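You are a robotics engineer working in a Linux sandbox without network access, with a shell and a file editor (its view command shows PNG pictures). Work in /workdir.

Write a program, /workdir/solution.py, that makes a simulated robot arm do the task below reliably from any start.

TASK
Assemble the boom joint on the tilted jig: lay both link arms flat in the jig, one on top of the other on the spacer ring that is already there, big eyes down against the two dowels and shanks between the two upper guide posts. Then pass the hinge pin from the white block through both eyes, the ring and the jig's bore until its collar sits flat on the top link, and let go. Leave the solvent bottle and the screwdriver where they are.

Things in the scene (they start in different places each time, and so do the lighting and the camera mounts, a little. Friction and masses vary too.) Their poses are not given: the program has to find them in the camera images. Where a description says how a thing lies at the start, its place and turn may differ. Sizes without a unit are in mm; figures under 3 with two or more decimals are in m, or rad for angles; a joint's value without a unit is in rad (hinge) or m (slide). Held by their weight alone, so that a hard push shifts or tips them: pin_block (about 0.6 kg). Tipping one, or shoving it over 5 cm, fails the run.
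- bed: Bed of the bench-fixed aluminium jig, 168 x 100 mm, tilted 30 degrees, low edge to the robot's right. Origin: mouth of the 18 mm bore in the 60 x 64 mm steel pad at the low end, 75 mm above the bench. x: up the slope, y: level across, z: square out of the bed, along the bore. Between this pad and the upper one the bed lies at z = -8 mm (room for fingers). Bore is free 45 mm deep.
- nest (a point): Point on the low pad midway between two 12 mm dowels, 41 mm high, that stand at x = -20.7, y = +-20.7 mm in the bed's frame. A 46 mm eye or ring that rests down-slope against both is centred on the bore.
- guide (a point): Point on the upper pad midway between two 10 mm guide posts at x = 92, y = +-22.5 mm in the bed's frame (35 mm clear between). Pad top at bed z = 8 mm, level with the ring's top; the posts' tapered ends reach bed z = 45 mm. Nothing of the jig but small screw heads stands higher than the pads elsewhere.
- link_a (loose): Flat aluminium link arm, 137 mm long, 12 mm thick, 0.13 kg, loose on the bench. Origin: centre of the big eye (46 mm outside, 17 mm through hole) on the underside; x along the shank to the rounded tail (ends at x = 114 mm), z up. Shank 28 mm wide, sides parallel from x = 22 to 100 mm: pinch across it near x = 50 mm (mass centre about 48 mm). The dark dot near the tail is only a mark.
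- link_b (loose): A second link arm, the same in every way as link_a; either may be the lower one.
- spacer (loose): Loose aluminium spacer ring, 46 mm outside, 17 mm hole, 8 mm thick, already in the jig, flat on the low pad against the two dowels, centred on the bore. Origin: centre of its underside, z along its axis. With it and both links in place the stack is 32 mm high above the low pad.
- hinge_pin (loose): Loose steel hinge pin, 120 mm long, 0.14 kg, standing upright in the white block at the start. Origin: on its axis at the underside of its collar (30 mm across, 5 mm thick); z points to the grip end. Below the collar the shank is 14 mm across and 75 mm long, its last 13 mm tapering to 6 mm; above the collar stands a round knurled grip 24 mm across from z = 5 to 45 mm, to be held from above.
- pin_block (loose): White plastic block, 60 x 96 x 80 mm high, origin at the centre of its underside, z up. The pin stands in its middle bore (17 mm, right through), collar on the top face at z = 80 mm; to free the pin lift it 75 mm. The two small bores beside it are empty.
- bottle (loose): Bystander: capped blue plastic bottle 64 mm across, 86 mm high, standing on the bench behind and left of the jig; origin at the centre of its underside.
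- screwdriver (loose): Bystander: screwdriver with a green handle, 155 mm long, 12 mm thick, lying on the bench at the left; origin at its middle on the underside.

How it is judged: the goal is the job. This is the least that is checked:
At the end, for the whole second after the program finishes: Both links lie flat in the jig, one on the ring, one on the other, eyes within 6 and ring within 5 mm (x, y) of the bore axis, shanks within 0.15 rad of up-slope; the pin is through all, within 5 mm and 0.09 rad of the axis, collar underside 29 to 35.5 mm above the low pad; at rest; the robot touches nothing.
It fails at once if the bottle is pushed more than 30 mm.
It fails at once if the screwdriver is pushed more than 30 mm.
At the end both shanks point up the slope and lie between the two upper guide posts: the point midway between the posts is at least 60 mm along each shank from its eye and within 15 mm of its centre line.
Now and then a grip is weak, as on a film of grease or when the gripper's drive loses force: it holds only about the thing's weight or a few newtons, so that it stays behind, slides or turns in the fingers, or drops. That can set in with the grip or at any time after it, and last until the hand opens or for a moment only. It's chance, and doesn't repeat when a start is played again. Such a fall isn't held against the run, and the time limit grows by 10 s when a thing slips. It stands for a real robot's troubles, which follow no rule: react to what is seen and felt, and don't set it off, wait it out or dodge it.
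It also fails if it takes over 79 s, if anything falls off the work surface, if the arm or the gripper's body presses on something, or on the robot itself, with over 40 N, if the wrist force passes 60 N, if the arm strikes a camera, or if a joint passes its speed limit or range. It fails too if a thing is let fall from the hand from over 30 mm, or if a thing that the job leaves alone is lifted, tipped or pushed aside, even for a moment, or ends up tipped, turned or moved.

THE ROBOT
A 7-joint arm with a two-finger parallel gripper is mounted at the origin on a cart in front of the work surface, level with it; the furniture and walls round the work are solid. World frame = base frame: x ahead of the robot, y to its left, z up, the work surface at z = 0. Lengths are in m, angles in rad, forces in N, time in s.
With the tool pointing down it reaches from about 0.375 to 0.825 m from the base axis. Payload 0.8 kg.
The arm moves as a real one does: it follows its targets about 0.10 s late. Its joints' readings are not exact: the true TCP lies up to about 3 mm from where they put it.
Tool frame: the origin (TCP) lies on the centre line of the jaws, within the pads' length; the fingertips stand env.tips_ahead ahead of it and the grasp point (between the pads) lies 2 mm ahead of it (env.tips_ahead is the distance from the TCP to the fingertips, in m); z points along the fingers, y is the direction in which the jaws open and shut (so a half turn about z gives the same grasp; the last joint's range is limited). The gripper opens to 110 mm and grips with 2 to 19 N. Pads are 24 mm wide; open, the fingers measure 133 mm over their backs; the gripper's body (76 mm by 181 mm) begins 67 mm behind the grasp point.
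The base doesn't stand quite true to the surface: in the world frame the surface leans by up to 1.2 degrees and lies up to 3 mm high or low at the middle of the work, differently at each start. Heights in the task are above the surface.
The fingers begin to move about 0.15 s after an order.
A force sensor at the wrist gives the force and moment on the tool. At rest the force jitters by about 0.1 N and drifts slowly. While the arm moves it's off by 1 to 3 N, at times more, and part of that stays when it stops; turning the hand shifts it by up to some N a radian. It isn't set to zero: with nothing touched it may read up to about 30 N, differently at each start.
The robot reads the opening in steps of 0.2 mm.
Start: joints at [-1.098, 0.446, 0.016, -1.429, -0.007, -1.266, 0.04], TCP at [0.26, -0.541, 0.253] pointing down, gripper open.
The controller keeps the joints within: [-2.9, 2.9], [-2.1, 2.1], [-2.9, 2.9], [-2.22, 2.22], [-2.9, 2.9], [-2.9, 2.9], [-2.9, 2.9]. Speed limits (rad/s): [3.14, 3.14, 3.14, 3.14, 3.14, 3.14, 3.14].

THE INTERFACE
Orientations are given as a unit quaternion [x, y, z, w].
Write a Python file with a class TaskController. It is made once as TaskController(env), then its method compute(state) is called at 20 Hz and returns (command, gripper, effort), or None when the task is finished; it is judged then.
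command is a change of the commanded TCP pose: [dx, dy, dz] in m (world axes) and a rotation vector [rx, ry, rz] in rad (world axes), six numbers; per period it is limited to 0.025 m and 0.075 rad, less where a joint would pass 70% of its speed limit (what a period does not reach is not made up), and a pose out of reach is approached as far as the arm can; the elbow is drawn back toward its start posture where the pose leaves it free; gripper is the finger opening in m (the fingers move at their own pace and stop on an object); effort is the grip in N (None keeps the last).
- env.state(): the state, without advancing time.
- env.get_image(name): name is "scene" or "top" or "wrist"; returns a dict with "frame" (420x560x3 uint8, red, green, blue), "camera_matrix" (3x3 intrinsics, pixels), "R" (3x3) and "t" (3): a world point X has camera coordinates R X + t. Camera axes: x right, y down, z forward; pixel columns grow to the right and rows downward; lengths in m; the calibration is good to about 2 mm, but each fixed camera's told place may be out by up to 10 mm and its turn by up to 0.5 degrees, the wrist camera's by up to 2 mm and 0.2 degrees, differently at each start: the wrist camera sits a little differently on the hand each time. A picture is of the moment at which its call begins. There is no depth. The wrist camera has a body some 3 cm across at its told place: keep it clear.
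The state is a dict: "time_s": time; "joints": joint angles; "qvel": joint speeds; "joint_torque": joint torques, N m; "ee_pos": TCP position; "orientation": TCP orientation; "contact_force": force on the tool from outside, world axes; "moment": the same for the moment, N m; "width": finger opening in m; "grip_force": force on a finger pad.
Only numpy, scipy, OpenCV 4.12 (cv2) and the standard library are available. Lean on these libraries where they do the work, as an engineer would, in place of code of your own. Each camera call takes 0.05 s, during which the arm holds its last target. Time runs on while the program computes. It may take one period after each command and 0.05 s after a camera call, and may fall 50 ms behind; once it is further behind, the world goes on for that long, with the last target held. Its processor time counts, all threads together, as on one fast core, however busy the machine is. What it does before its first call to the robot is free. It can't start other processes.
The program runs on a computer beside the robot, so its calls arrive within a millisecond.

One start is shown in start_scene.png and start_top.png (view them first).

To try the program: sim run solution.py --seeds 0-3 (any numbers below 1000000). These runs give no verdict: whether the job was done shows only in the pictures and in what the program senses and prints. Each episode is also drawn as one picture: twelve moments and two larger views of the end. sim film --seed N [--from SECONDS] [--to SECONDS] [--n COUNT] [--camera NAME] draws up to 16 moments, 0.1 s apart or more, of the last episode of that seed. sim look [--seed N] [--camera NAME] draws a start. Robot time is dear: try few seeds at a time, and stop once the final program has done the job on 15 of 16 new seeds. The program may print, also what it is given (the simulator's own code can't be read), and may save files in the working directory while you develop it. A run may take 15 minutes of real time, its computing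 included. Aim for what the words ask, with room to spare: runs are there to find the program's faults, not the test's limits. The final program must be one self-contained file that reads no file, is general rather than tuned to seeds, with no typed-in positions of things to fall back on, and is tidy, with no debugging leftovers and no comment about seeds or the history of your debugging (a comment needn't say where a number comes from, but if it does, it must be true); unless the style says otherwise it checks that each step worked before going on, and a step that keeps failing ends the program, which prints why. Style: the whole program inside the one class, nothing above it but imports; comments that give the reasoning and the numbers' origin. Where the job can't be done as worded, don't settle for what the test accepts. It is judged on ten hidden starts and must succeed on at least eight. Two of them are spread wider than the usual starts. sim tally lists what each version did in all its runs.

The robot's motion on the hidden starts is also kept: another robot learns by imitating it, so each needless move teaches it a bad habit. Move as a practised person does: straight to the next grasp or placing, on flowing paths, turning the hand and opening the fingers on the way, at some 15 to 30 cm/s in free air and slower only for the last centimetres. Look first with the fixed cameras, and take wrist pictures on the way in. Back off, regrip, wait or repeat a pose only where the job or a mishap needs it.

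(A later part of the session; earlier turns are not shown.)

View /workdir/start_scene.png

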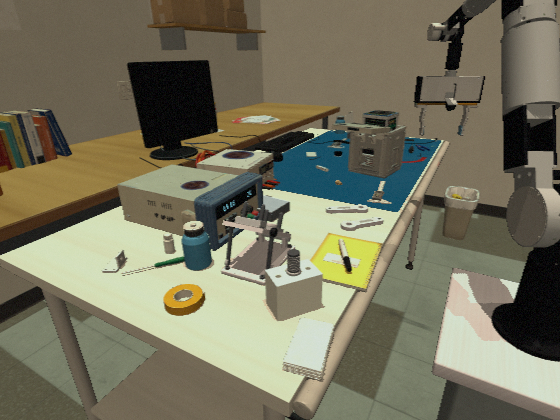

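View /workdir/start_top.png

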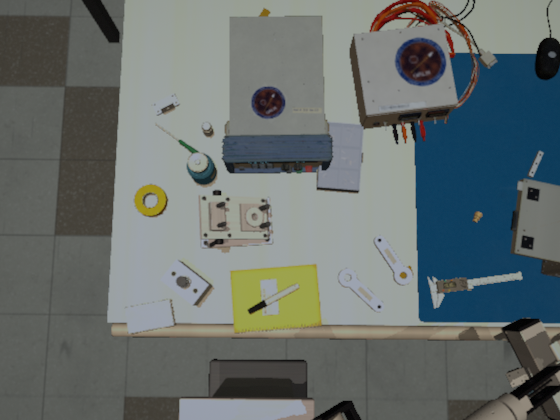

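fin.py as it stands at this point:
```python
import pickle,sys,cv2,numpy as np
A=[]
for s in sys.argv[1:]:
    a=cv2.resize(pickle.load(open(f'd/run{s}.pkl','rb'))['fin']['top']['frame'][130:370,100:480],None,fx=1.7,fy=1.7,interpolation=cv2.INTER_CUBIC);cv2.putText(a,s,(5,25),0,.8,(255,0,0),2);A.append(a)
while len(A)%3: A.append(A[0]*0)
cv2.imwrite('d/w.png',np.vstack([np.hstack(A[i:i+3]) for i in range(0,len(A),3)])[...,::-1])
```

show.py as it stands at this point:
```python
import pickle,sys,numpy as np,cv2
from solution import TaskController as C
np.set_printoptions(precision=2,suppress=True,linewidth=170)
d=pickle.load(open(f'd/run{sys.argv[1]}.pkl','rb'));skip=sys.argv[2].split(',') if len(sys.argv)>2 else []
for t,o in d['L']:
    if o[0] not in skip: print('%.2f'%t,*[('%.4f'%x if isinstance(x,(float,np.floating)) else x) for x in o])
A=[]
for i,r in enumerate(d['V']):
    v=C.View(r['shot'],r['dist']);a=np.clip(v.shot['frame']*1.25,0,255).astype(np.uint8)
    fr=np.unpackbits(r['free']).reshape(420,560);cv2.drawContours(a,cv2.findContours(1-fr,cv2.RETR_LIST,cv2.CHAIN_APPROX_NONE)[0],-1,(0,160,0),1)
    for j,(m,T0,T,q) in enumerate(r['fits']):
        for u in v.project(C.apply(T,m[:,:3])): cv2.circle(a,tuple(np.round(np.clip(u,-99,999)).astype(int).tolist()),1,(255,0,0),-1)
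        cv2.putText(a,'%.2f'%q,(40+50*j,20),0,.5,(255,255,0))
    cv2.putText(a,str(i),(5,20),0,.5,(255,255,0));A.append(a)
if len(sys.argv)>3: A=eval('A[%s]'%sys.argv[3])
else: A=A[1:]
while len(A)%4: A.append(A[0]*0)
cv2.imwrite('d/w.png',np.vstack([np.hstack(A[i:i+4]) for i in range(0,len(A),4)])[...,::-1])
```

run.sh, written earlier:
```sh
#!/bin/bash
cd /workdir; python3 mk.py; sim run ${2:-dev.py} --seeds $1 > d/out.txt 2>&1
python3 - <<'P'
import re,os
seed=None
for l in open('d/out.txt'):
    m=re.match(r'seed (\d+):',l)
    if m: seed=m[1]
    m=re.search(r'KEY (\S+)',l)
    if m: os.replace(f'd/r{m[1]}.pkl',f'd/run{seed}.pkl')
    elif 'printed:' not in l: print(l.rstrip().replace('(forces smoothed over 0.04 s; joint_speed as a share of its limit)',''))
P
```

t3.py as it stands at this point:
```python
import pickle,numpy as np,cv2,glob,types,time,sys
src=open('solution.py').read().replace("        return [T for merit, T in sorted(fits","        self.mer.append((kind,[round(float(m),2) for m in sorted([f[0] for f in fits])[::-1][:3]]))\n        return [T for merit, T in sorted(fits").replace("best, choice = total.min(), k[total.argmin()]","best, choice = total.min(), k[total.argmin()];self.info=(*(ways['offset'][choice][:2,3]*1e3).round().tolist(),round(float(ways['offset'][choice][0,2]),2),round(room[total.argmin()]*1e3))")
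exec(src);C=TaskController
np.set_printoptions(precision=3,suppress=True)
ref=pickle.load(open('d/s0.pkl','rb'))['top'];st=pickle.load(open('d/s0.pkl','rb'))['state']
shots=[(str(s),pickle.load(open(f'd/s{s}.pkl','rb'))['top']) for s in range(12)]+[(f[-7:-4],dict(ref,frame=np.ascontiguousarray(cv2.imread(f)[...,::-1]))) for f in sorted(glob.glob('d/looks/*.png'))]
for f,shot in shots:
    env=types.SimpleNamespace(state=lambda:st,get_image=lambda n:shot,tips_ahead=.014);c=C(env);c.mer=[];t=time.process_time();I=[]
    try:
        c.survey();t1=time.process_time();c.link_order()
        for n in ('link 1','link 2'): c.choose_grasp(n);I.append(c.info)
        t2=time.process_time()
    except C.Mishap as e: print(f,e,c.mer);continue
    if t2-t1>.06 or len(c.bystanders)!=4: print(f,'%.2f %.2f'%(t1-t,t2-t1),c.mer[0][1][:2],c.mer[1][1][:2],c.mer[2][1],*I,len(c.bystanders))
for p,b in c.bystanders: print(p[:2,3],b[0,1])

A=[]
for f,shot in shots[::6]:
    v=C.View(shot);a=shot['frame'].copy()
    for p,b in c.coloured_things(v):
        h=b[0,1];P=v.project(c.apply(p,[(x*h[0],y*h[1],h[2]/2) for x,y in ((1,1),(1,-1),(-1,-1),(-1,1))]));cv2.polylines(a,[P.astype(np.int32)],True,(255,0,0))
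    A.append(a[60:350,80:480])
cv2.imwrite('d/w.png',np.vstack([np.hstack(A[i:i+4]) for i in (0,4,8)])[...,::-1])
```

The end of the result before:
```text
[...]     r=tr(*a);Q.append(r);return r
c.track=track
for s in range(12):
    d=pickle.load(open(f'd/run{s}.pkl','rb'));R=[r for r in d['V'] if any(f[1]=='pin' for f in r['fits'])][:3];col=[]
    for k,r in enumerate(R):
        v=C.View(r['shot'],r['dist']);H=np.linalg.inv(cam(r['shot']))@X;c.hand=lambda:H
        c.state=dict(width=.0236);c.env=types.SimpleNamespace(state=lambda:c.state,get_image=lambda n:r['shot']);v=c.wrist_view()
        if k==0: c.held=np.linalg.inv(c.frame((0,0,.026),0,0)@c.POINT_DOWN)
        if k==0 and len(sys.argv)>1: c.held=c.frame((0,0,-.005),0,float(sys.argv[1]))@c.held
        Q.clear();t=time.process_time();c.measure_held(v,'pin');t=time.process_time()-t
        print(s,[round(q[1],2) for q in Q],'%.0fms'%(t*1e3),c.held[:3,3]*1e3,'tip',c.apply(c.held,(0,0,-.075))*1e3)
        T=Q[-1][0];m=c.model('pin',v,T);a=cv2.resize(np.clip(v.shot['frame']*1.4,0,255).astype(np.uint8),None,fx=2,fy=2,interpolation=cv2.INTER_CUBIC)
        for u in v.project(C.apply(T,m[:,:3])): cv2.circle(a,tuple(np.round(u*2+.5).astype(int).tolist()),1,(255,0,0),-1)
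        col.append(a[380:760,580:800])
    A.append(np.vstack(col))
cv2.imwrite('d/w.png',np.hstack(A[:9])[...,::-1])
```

```bash
cd /workdir && python3 t3.py | grep -v '^\[' | awk '{print}' | cut -c1-150; cat > th.py <<'P'
exec(open('tp.py').read().split('for s in range')[0])
d=pickle.load(open('d/run30.pkl','rb'));c.held=np.linalg.inv(c.frame((.05,0,.017),np.pi)@c.POINT_DOWN);c.held_points=c.link_points
for k in (12,13,14,15,16):
    r=d['V'][k];H=np.linalg.inv(cam(r['shot']))@X
    t=[t for t,o in d['L'] if o[0]=='track' and o[1]==k][0];S=min(d['S'],key=lambda s:abs(s[0]['time_s']-t))[0]
    if k==12:
        S0=d['fin']['wrist'];c.state=d['S'][-1][0];X=cam(S0)@c.hand();H=np.linalg.inv(cam(r['shot']))@X
    c.hand=lambda:H;c.state=dict(width=.0285);c.env=types.SimpleNamespace(state=lambda:c.state,get_image=lambda n:r['shot']);v=c.wrist_view()
    Q.clear();t=time.process_time();print(c.measure_held(v,'link 1'),[round(q[1],2) for q in Q],Ro.from_matrix(c.held[:3,:3]).as_euler('ZYX',degrees=True),time.process_time()-t)
P
python3 th.py
```

```text
0 0.26 0.03 [1.69, 0.82] [1.73, 1.37] [1.9, 1.89, 1.45] (50.0, 0.0, 0.0, 25) (50.0, 0.0, 0.0, 25) 7
1 0.28 0.03 [1.78, 0.87] [1.81, 1.27] [1.92, 1.92, 1.21] (50.0, 0.0, 0.0, 25) (50.0, 0.0, 0.0, 25) 7
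2 0.31 0.03 [1.7, 1.04] [1.56, 1.34] [1.88, 1.84, 1.36] (50.0, 0.0, 0.0, 25) (50.0, 0.0, 0.0, 25) 7
3 0.26 0.02 [1.74, 0.94] [1.87, 1.21] [1.93, 1.81, 1.2] (50.0, 0.0, 0.0, 25) (50.0, 0.0, 0.0, 16) 7
4 0.19 0.02 [1.74, 0.85] [1.75, 1.19] [1.8, 1.78, 1.22] (50.0, 0.0, 0.0, 25) (50.0, 0.0, 0.0, 25) 7
5 0.20 0.03 [1.72, 0.93] [1.82, 1.12] [1.91, 1.84, 1.23] (50.0, 0.0, 0.0, 15) (50.0, 24.0, 0.0, 13) 7
6 0.20 0.02 [1.84, 0.77] [1.78, 1.3] [1.79, 1.78, 1.22] (50.0, 0.0, 0.0, 25) (50.0, 0.0, 0.0, 25) 6
7 0.20 0.02 [1.75, 0.84] [1.8, 1.16] [1.87, 1.85, 1.19] (50.0, 0.0, 0.0, 12) (50.0, 0.0, 0.0, 25) 7
8 0.20 0.02 [1.75, 0.88] [1.71, 1.27] [1.96, 1.8, 1.46] (50.0, 0.0, 0.0, 25) (50.0, 24.0, 0.0, 16) 7
9 0.22 0.03 [1.73, 0.91] [1.82, 1.29] [1.87, 1.85, 1.33] (50.0, 0.0, 0.0, 25) (50.0, 0.0, 0.0, 25) 7
10 0.22 0.04 [1.79, 0.8] [1.91, 1.22] [1.93, 1.89, 1.16] (50.0, 0.0, 0.0, 25) (50.0, 0.0, 0.3, 22) 7
11 0.23 0.31 [1.7, 0.95] [1.88, 1.17] [1.87, 1.84, 1.33] (50.0, -34.0, 0.3, 13) (58.0, 0.0, -0.3, 8) 7
100 0.20 0.02 [1.61, 0.89] [1.58, 1.12] [1.83, 1.75, 1.42] (50.0, 0.0, 0.0, 25) (50.0, 0.0, 0.0, 25) 5
101 0.21 0.03 [1.51, 0.86] [1.79, 1.2] [1.89, 1.81, 1.32] (50.0, 0.0, 0.3, 23) (50.0, 0.0, 0.0, 25) 7
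102 0.22 0.02 [1.74, 0.92] [1.84, 1.18] [1.94, 1.92, 1.34] (50.0, 0.0, 0.0, 25) (50.0, 0.0, 0.0, 25) 7
103 0.23 0.03 [1.61, 0.96] [1.72, 1.16] [1.83, 1.76, 1.48] (50.0, 0.0, 0.0, 25) (50.0, 0.0, 0.0, 25) 7
104 0.21 0.02 [1.77, 0.78] [1.91, 1.28] [1.95, 1.93, 1.31] (50.0, 0.0, 0.0, 25) (50.0, 0.0, 0.0, 25) 7
105 0.20 0.02 [1.73, 0.81] [1.68, 1.12] [1.79, 1.7, 1.25] (50.0, 0.0, 0.0, 25) (50.0, 0.0, 0.0, 25) 7
106 0.19 0.03 [1.67, 0.87] [1.95, 1.31] [1.92, 1.81, 1.42] (50.0, 34.0, 0.0, 18) (50.0, 0.0, 0.0, 25) 7
107 0.20 0.19 [1.73, 0.87] [1.81, 1.17] [1.89, 1.78, 1.16] (50.0, 12.0, 0.0, 2) (50.0, 0.0, 0.0, 25) 7
108 0.21 0.02 [1.74, 0.98] [1.81, 1.31] [1.88, 1.83, 1.36] (50.0, 0.0, 0.0, 25) (50.0, 0.0, 0.0, 22) 7
109 0.19 0.02 [1.68, 0.78] [1.73, 1.18] [1.9, 1.87, 1.32] (50.0, 0.0, 0.0, 25) (50.0, 0.0, 0.0, 25) 7
110 0.23 0.03 [1.66, 0.92] [1.88, 1.19] [1.91, 1.89, 1.27] (50.0, 0.0, 0.0, 25) (50.0, 0.0, 0.0, 25) 7
111 0.24 0.03 [1.7, 0.81] [1.94, 1.16] [1.95, 1.94, 1.24] (50.0, 0.0, 0.0, 25) (50.0, 0.0, 0.0, 25) 7
112 0.24 0.03 [1.7, 0.8] [1.79, 1.17] [1.84, 1.78, 1.31] (50.0, 0.0, 0.0, 25) (50.0, 0.0, 0.0, 23) 7
113 0.24 0.05 [1.62, 1.05] [1.61, 1.3] [1.81, 1.81, 1.19] (50.0, 0.0, 0.0, 25) (50.0, 0.0, -0.3, 22) 7
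114 0.19 0.02 [1.72, 0.86] [1.61, 1.23] [1.82, 1.77, 1.23] (50.0, 0.0, 0.0, 25) (50.0, 0.0, 0.0, 20) 7
115 0.18 0.03 [1.71, 0.9] [1.81, 1.36] [1.75, 1.74, 1.43] (50.0, 0.0, 0.0, 25) (42.0, 0.0, 0.0, 18) 7
116 0.19 0.03 [1.77, 0.84] [1.85, 1.16] [1.88, 1.83, 1.34] (50.0, 0.0, -0.3, 12) (50.0, 0.0, 0.0, 25) 6
117 0.17 0.02 [1.66, 0.94] [1.85, 1.28] [1.85, 1.85, 1.27] (50.0, 0.0, 0.0, 25) (50.0, 0.0, 0.0, 25) 7
118 0.17 0.02 [1.65, 0.88] [1.65, 1.21] [1.81, 1.75, 1.22] (50.0, 0.0, 0.0, 25) (50.0, 0.0, 0.0, 25) 7
119 0.16 0.02 [1.69, 0.93] [1.86, 1.33] [1.87, 1.83, 1.29] (50.0, 0.0, 0.0, 17) (50.0, 0.0, 0.0, 19) 7
120 0.17 0.02 [1.68, 1.01] [1.63, 1.26] [1.89, 1.74, 1.44] (50.0, 0.0, 0.0, 25) (50.0, 0.0, 0.0, 25) 7
121 0.19 0.02 [1.55, 0.86] [1.75, 1.2] [1.78, 1.72, 1.27] (50.0, 0.0, 0.0, 25) (50.0, 0.0, 0.0, 25) 7
122 0.18 0.02 [1.75, 1.0] [1.83, 1.3] [1.88, 1.86, 1.34] (50.0, 0.0, 0.0, 25) (50.0, 0.0, 0.0, 25) 6
123 0.18 0.03 [1.64, 1.02] [1.86, 1.22] [1.87, 1.84, 1.4] (50.0, 0.0, 0.3, 20) (50.0, 0.0, 0.0, 25) 7
124 0.17 0.02 [1.73, 0.81] [1.72, 1.17] [1.91, 1.86, 1.3] (50.0, 0.0, 0.0, 25) (50.0, 0.0, 0.0, 25) 7
125 0.17 0.09 [1.78, 0.86] [1.79, 1.13] [1.79, 1.78, 1.36] (50.0, 0.0, 0.0, 25) (58.0, 0.0, -0.3, 11) 6
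126 0.18 0.02 [1.71, 0.93] [1.72, 1.25] [1.86, 1.83, 1.29] (50.0, 0.0, 0.0, 25) (50.0, 0.0, 0.0, 25) 7
127 0.18 0.02 [1.77, 0.84] [1.86, 1.26] [1.9, 1.89, 1.2] (50.0, 0.0, 0.0, 25) (50.0, 0.0, 0.0, 25) 7
128 0.17 0.02 [1.72, 0.88] [1.81, 1.3] [1.93, 1.89, 1.2] (50.0, 0.0, 0.0, 25) (50.0, 0.0, 0.0, 24) 6
129 0.19 0.02 [1.75, 0.78] [1.77, 1.23] [1.88, 1.87, 1.25] (50.0, 0.0, 0.0, 25) (50.0, 0.0, 0.0, 25) 7
130 0.19 0.03 [1.63, 0.92] [1.63, 1.23] [1.82, 1.82, 1.3] (50.0, 0.0, 0.0, 25) (50.0, 0.0, -0.3, 13) 7
131 0.22 0.02 [1.64, 0.97] [1.8, 1.23] [1.89, 1.87, 1.22] (50.0, 0.0, 0.0, 25) (50.0, 0.0, 0.0, 25) 7
132 0.21 0.05 [1.61, 0.96] [1.86, 1.26] [1.96, 1.86, 1.36] (50.0, 0.0, 0.0, 19) (42.0, 0.0, 0.3, 13) 7
133 0.21 0.02 [1.64, 0.82] [1.9, 1.19] [1.78, 1.71, 1.24] (50.0, 0.0, 0.0, 25) (50.0, 0.0, 0.0, 25) 7
134 0.19 0.36 [1.64, 0.84] [1.8, 1.27] [1.9, 1.79, 1.37] (50.0, -12.0, 0.0, 2) (50.0, 0.0, 0.0, 25) 8
135 0.22 0.02 [1.67, 0.88] [1.67, 1.19] [1.92, 1.85, 1.32] (50.0, -12.0, 0.0, 12) (50.0, 0.0, 0.0, 14) 7
136 0.22 0.03 [1.6, 0.85] [1.63, 1.22] [1.84, 1.73, 1.27] (50.0, 0.0, 0.0, 25) (50.0, 0.0, 0.0, 25) 7
137 0.23 0.03 [1.77, 0.95] [1.68, 1.19] [1.87, 1.85, 1.32] (50.0, 0.0, 0.0, 25) (50.0, 0.0, 0.0, 25) 7
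138 0.20 0.02 [1.66, 0.78] [1.87, 1.23] [1.88, 1.86, 1.26] (50.0, 0.0, 0.0, 25) (50.0, 0.0, 0.0, 25) 6
139 0.19 0.24 [1.71, 0.98] [1.85, 1.12] [1.89, 1.89, 1.27] (50.0, 0.0, 0.0, 25) (50.0, 34.0, 0.3, 9) 7
140 0.21 0.04 [1.69, 0.84] [1.84, 1.17] [1.98, 1.97, 1.33] (50.0, 0.0, 0.3, 16) (50.0, 0.0, 0.0, 25) 7
141 0.24 0.03 [1.66, 0.73] [1.96, 1.27] [1.97, 1.97, 1.23] (50.0, 0.0, 0.0, 25) (58.0, 0.0, 0.0, 18) 7
142 0.24 0.03 [1.77, 0.8] [1.81, 1.18] [1.83, 1.8, 1.24] (50.0, 0.0, 0.0, 25) (50.0, 0.0, 0.0, 25) 7
143 0.23 0.03 [1.67, 0.96] [1.77, 1.11] [1.86, 1.8, 1.33] (50.0, 0.0, -0.3, 20) (50.0, 12.0, 0.0, 21) 7
144 0.19 0.02 [1.67, 0.81] [1.63, 1.21] [1.84, 1.82, 1.27] (50.0, 0.0, 0.0, 25) (50.0, 0.0, 0.0, 15) 6
145 0.18 0.02 [1.69, 0.82] [1.67, 1.26] [1.88, 1.86, 1.45] (50.0, 0.0, 0.0, 25) (50.0, 0.0, 0.0, 25) 7
146 0.18 0.02 [1.7, 0.84] [1.82, 1.15] [1.81, 1.81, 1.42] (50.0, 0.0, 0.0, 25) (50.0, 0.0, 0.0, 25) 7
147 0.19 0.02 [1.67, 0.81] [1.87, 1.17] [1.97, 1.9, 1.28] (50.0, 0.0, 0.0, 25) (50.0, 0.0, 0.0, 25) 7
148 0.19 0.02 [1.68, 0.9] [1.84, 1.31] [1.93, 1.84, 1.23] (50.0, 0.0, 0.0, 21) (50.0, 0.0, 0.0, 22) 7
149 0.19 0.09 [1.73, 0.8] [1.85, 1.18] [1.89, 1.88, 1.45] (50.0, 0.0, 0.0, 25) (50.0, 34.0, -0.3, 13) 7
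150 0.18 0.05 [1.78, 0.84] [1.82, 1.25] [1.83, 1.77, 1.28] (50.0, -34.0, 0.0, 19) (50.0, 0.0, -0.3, 21) 7
151 0.19 0.02 [1.68, 0.77] [1.85, 1.21] [1.92, 1.92, 1.28] (50.0, 0.0, 0.0, 22) (50.0, 0.0, 0.0, 25) 8
152 0.18 0.03 [1.72, 0.91] [1.82, 1.22] [1.82, 1.79, 1.21] (50.0, 0.0, 0.0, 25) (50.0, 0.0, 0.0, 25) 7
153 0.18 0.02 [1.69, 0.86] [1.79, 1.32] [1.9, 1.87, 1.23] (50.0, 0.0, 0.0, 25) (50.0, 0.0, 0.0, 25) 7
154 0.18 0.02 [1.63, 0.95] [1.91, 1.17] [1.94, 1.88, 1.31] (50.0, 0.0, 0.0, 25) (50.0, 0.0, 0.0, 25) 7
155 0.18 0.02 [1.79, 0.92] [1.77, 1.27] [1.84, 1.79, 1.2] (50.0, 0.0, 0.0, 25) (50.0, 0.0, 0.0, 25) 7
156 0.18 0.02 [1.53, 0.85] [1.93, 1.14] [1.88, 1.86, 1.31] (50.0, 0.0, 0.0, 25) (50.0, 0.0, 0.0, 25) 7
157 0.18 0.03 [1.66, 0.83] [1.96, 1.38] [1.92, 1.87, 1.32] (50.0, 0.0, 0.0, 25) (50.0, 0.0, -0.3, 13) 7
158 0.18 0.09 [1.66, 0.85] [1.82, 1.27] [1.83, 1.8, 1.37] (50.0, 0.0, 0.0, 25) (50.0, 34.0, 0.3, 17) 7
159 0.18 0.03 [1.69, 0.81] [1.86, 1.2] [1.91, 1.86, 1.26] (50.0, 0.0, 0.0, 25) (50.0, 0.0, 0.0, 25) 7
True [np.float64(0.27), np.float64(0.68)] [-176.6    1.2 -180. ] 0.06001497899999997
True [np.float64(0.74)] [-176.7    0.4 -180. ] 0.014329543999999972
True [np.float64(0.86)] [-176.9   -0.6 -180. ] 0.006351070000000014
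True [np.float64(0.92)] [-177.    -0.5 -180. ] 0.006247869999999933
True [np.float64(0.91)] [-177.1   -0.5 -180. ] 0.005873695999999873
```

```bash
cd /workdir && ./run.sh 107,134,125,139,149,158,150,132 && python3 fin.py 107 134 125 139 149 158 150 132
```

```text
seed 107: ran (24.22 s, 0.47 s of it while the program computed)
  peaks : {'wrist_N': 10.45, 'joint_speed': 0.37}
    level 3 t 22.8
seed 134: ran (26.33 s, 0.73 s of it while the program computed)
  peaks : {'wrist_N': 7.5, 'joint_speed': 0.49}
    level 3 t 24.9
seed 125: ran (25.1 s, 0.3 s of it while the program computed)
  peaks : {'wrist_N': 7.98, 'joint_speed': 0.36}
    level 3 t 23.6
seed 139: ran (29.04 s, 0.19 s of it while the program computed)
  peaks : {'wrist_N': 7.8, 'joint_speed': 0.48}
    level 3 t 27.6
seed 149: stopped at 2.71 s: the force at the wrist passed 60 N (2.71 s, 0.12 s of it while the program computed)
  peaks : {'wrist_N': 60.02, 'joint_speed': 0.15}
seed 158: ran (23.62 s, 0.17 s of it while the program computed)
  peaks : {'wrist_N': 8.56, 'joint_speed': 0.5}
    level 3 t 22.2
seed 150: stopped at 9.85 s: the force at the wrist passed 60 N (9.85 s, 0.13 s of it while the program computed)
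  peaks : {'wrist_N': 60.37, 'joint_speed': 0.49}
seed 132: ran (25.13 s, 0.13 s of it while the program computed)
  peaks : {'wrist_N': 7.19, 'joint_speed': 0.48}
    level 3 t 23.7
8 run
Traceback (most recent call last):
  File "/workdir/fin.py", line 4, in <module>
    a=cv2.resize(pickle.load(open(f'd/run{s}.pkl','rb'))['fin']['top']['frame'][130:370,100:480],None,fx=1.7,fy=1.7,interpolation=cv2.INTER_CUBIC);cv2.putText(a,s,(5,25),0,.8,(255,0,0),2);A.append(a)
                             ~~~~^^^^^^^^^^^^^^^^^^^^^^
FileNotFoundError: [Errno 2] No such file or directory: 'd/run149.pkl'
```

```bash
cd /workdir && sim film --seed 149 --from 1.6 --to 2.7 --n 8; sim film --seed 150 --from 8.8 --to 9.85 --n 8; sim film --help; ls -t pics | head
```

```text
picture: /workdir/pics/part_0_149.png
picture: /workdir/pics/part_1_150.png
usage: sim film [-h] [--seed SEED] [--from START] [--to STOP] [--n N]
                [--camera CAMERA]

options:
  -h, --help       show this help message and exit
  --seed SEED
  --from START
  --to STOP
  --n N
  --camera CAMERA
part_1_150.png
part_0_149.png
film_72_158.png
film_72_150.png
film_72_149.png
film_72_139.png
film_72_134.png
film_72_132.png
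film_72_125.png
film_72_107.png
```

View /workdir/pics/part_0_149.png

View /workdir/pics/part_1_150.png

```bash
cd /workdir && cat t3.py; python3 show.py 139 route,held 1:13 | head -30; python3 show.py 158 route,held,track 1:2;
```

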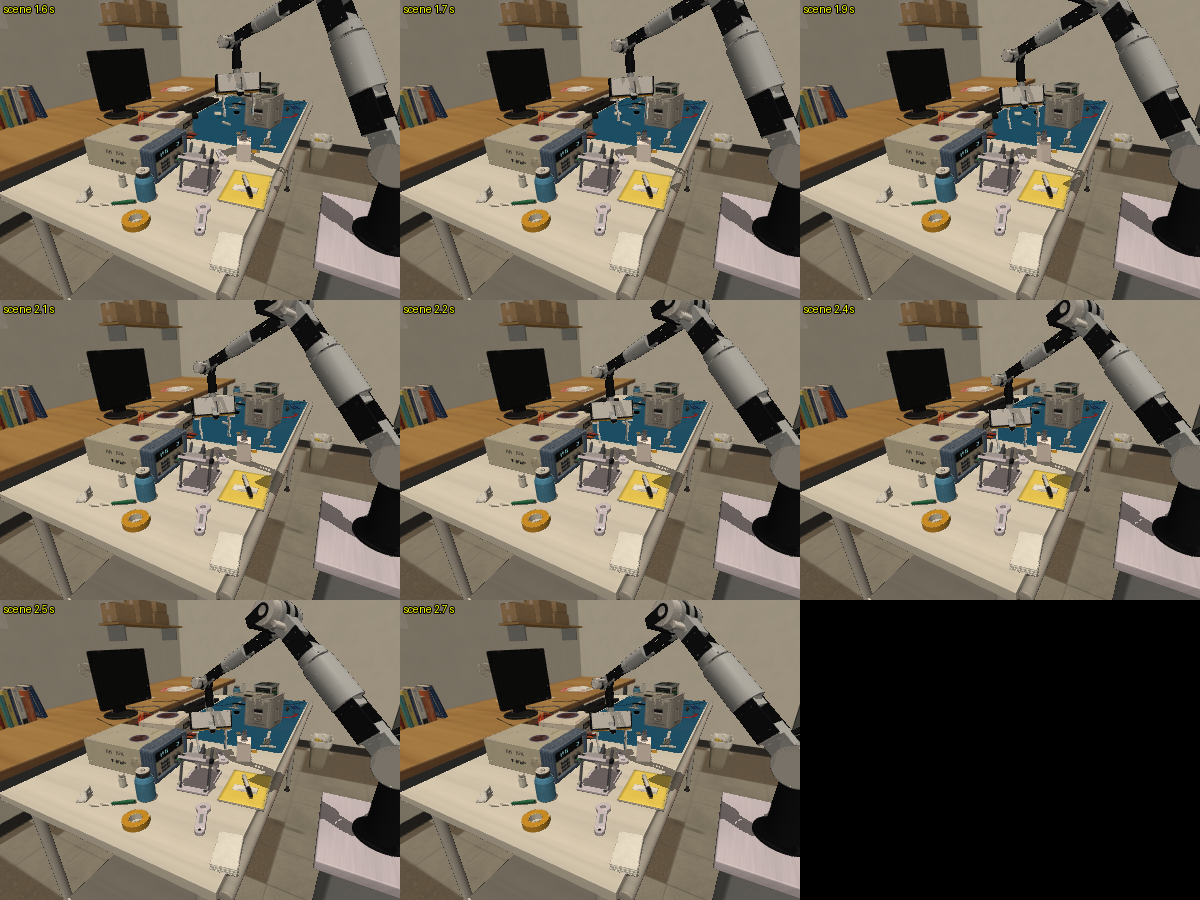

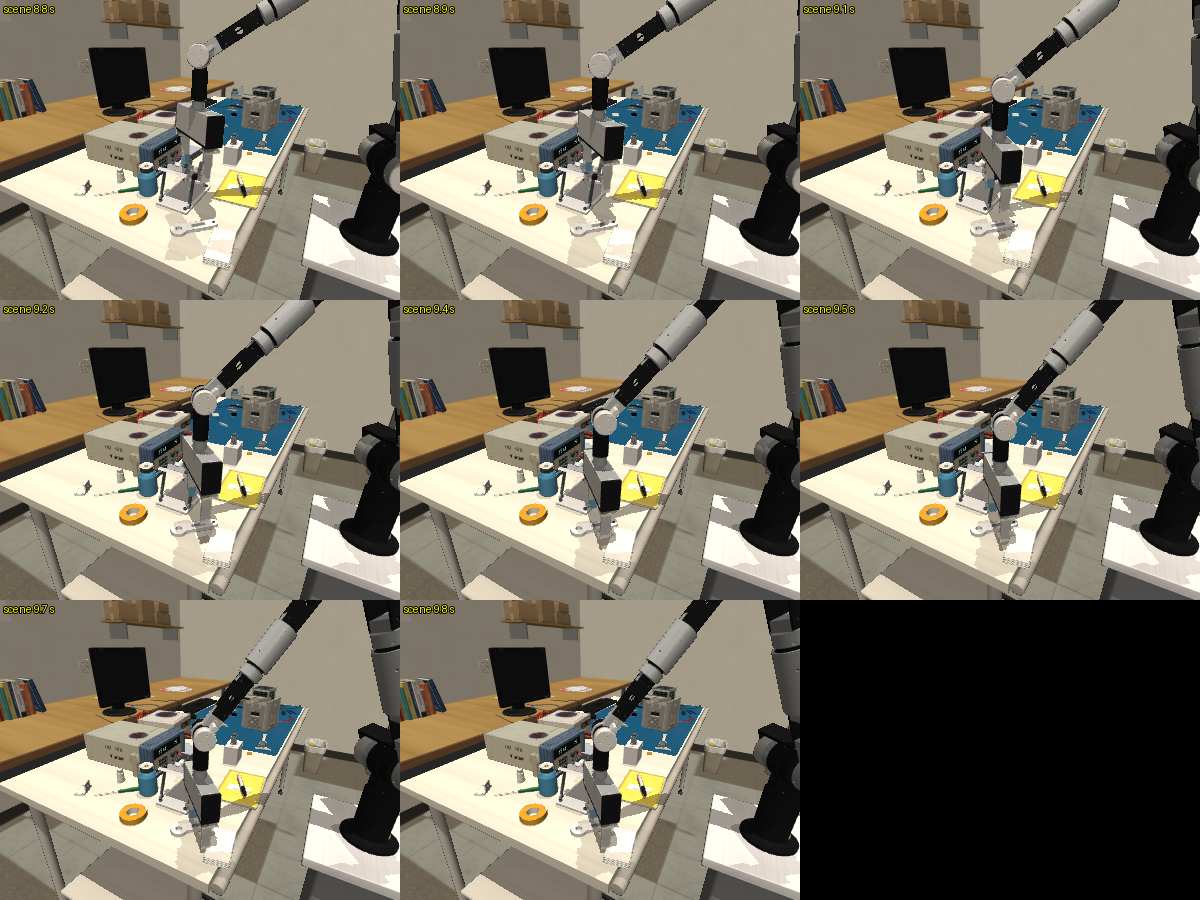

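```text
import pickle,numpy as np,cv2,glob,types,time,sys
src=open('solution.py').read().replace("        return [T for merit, T in sorted(fits","        self.mer.append((kind,[round(float(m),2) for m in sorted([f[0] for f in fits])[::-1][:3]]))\n        return [T for merit, T in sorted(fits").replace("best, choice = total.min(), k[total.argmin()]","best, choice = total.min(), k[total.argmin()];self.info=(*(ways['offset'][choice][:2,3]*1e3).round().tolist(),round(float(ways['offset'][choice][0,2]),2),round(room[total.argmin()]*1e3))")
exec(src);C=TaskController
np.set_printoptions(precision=3,suppress=True)
ref=pickle.load(open('d/s0.pkl','rb'))['top'];st=pickle.load(open('d/s0.pkl','rb'))['state']
shots=[(str(s),pickle.load(open(f'd/s{s}.pkl','rb'))['top']) for s in range(12)]+[(f[-7:-4],dict(ref,frame=np.ascontiguousarray(cv2.imread(f)[...,::-1]))) for f in sorted(glob.glob('d/looks/*.png'))]
for f,shot in shots:
    env=types.SimpleNamespace(state=lambda:st,get_image=lambda n:shot,tips_ahead=.014);c=C(env);c.mer=[];t=time.process_time();I=[]
    try:
        c.survey();t1=time.process_time();c.link_order()
        for n in ('link 1','link 2'): c.choose_grasp(n);I.append(c.info)
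        t2=time.process_time()
    except C.Mishap as e: print(f,e,c.mer);continue
    if t2-t1>.06 or len(c.bystanders)!=4: print(f,'%.2f %.2f'%(t1-t,t2-t1),c.mer[0][1][:2],c.mer[1][1][:2],c.mer[2][1],*I,len(c.bystanders))
for p,b in c.bystanders: print(p[:2,3],b[0,1])

A=[]
for f,shot in shots[::6]:
    v=C.View(shot);a=shot['frame'].copy()
    for p,b in c.coloured_things(v):
        h=b[0,1];P=v.project(c.apply(p,[(x*h[0],y*h[1],h[2]/2) for x,y in ((1,1),(1,-1),(-1,-1),(-1,1))]));cv2.polylines(a,[P.astype(np.int32)],True,(255,0,0))
    A.append(a[60:350,80:480])
cv2.imwrite('d/w.png',np.vstack([np.hstack(A[i:i+4]) for i in (0,4,8)])[...,::-1])
0.00 search jig [ 579.46 -104.23   74.48  106.26  -30.     -0.13]
0.00 search block [ 419.88 -259.7     0.   -105.72   -0.     -0.  ]
0.00 search link [ 519.4  -268.87   -0.   -116.73    0.     -0.  ]
0.00 search link [ 458.58  219.93   -0.   -101.72   -0.      0.  ]
0.00 grasp link 1 [ 42.    34.    19.92 180.    17.19 180.  ] 0.1100 0.0000
2.54 track 1 link 0.9286 [ 515.58 -261.01    1.74 -117.57   -0.11    0.01] [-5.3  -6.94  1.74]
3.09 track 2 link 0.8444 [ 515.69 -261.56    2.77 -117.54   -0.21    0.02] [0.44 0.35 1.03]
3.34 track 3 link 0.8944 [ 515.86 -261.45    3.35 -117.6    -0.21    0.03] [-0.17  0.1   0.58]
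6.84 track 4 link 0.9161 [ 600.88 -188.5   142.12  147.78   -5.33  -16.2 ] [-0.38 -0.37 -0.1 ]
6.84 track 4 jig 0.7218 [575.64 -96.62  80.91 106.24 -30.25   0.07] [2.14 0.06 4.19]
7.69 track 5 link 0.9097 [ 589.04 -143.74  157.17  111.52  -27.24   -3.53] [-0.02  0.09  0.11]
7.69 track 5 jig 0.7828 [576.52 -97.21  80.27 106.27 -30.57  -0.05] [-1.02 -0.68 -0.14]
8.14 track 6 link 0.9020 [ 584.17 -120.23  127.92  106.16  -30.3    -0.14] [0.01 0.07 0.  ]
8.14 track 6 jig 0.7292 [576.6  -97.1   79.97 106.3  -30.77  -0.12] [-0.08 -0.1  -0.3 ]
9.34 release [ 0.85  0.36 -0.44  0.05 -0.15  0.02]
10.04 track 7 jig 0.5985 [576.49 -97.24  80.04 106.39 -30.99  -0.08] [-0.05  0.14  0.11]
10.04 track 7 link 0.9111 [ 577.39 -100.36   86.78  106.48  -30.9    -0.19] [ 0.69  0.   -0.55]
10.04 grasp link 2 [ 50.   0.  17.   0.   0. 180.] 0.0480 0.0000
11.64 track 8 link 0.9500 [ 454.66  229.89    7.73 -101.72    0.14    0.  ] [-2.04 -0.53  6.  ]
11.89 track 9 link 0.9556 [ 454.99  229.77    7.92 -101.75    0.15   -0.01] [0.05 0.35 0.19]
12.14 track 10 link 0.9111 [ 455.24  229.78    7.84 -101.77    0.23    0.  ] [-0.05  0.25 -0.08]
16.29 track 11 link 0.9366 [517.98 -73.07 198.89  56.49 -15.7   18.08] [-0.74  0.41  0.87]
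16.29 track 11 jig 0.6797 [575.85 -96.8   79.7  106.45 -30.97  -0.09] [ 0.34  0.49 -0.6 ]
17.29 track 12 link 0.9155 [ 578.11 -130.83  158.79  100.52  -30.21    3.07] [-0.02  0.06 -0.09]
17.29 track 12 jig 0.9070 [576.01 -97.38  79.38 106.29 -30.97   0.03] [-0.68  0.02  0.04]
17.74 track 13 link 0.9366 [ 585.1  -122.18  129.41  106.38  -30.9    -0.25] [-0.05  0.01  0.02]
17.74 track 13 jig 0.8363 [575.91 -97.57  79.25 106.26 -30.9    0.09] [-0.2   0.14 -0.03]
18.99 release [-0.03  0.39 -0.98  0.12 -0.27  0.03]
19.69 track 14 jig 0.8268 [576.02 -97.43  79.14 106.32 -30.86   0.04] [ 0.03 -0.14 -0.15]
19.69 track 14 link 0.9535 [ 578.91 -106.86   95.34  106.43  -30.94   -0.21] [-0.16 -0.11 -1.03]
0.00 search jig [577.9  -83.89  74.64 102.16 -30.    -0.08]
0.00 search block [ 506.81 -282.33    0.    102.5     0.      0.  ]
0.00 search link [ 401.13 -337.46   -0.     87.3    -0.      0.  ]
0.00 search link [433.39 162.53   0.   -17.95   0.    -0.  ]
0.00 grasp link 1 [ 50.    24.    19.92 180.    17.19 180.  ] 0.0960 0.0000
5.92 release [ 0.73  0.33  0.62  0.13 -0.19  0.06]
6.62 grasp link 2 [ 50.   0.  17.   0.   0. 180.] 0.0480 0.0000
13.87 release [ 0.36  0.66 -0.15  0.09 -0.23  0.01]
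14.57 grasp pin [  0.   0.  26.  60.   0. 180.] 0.0480 -2.6180
21.22 push True
21.22 release [ 0.56 -0.63 -0.64  0.15 -0.11 -0.02]
```

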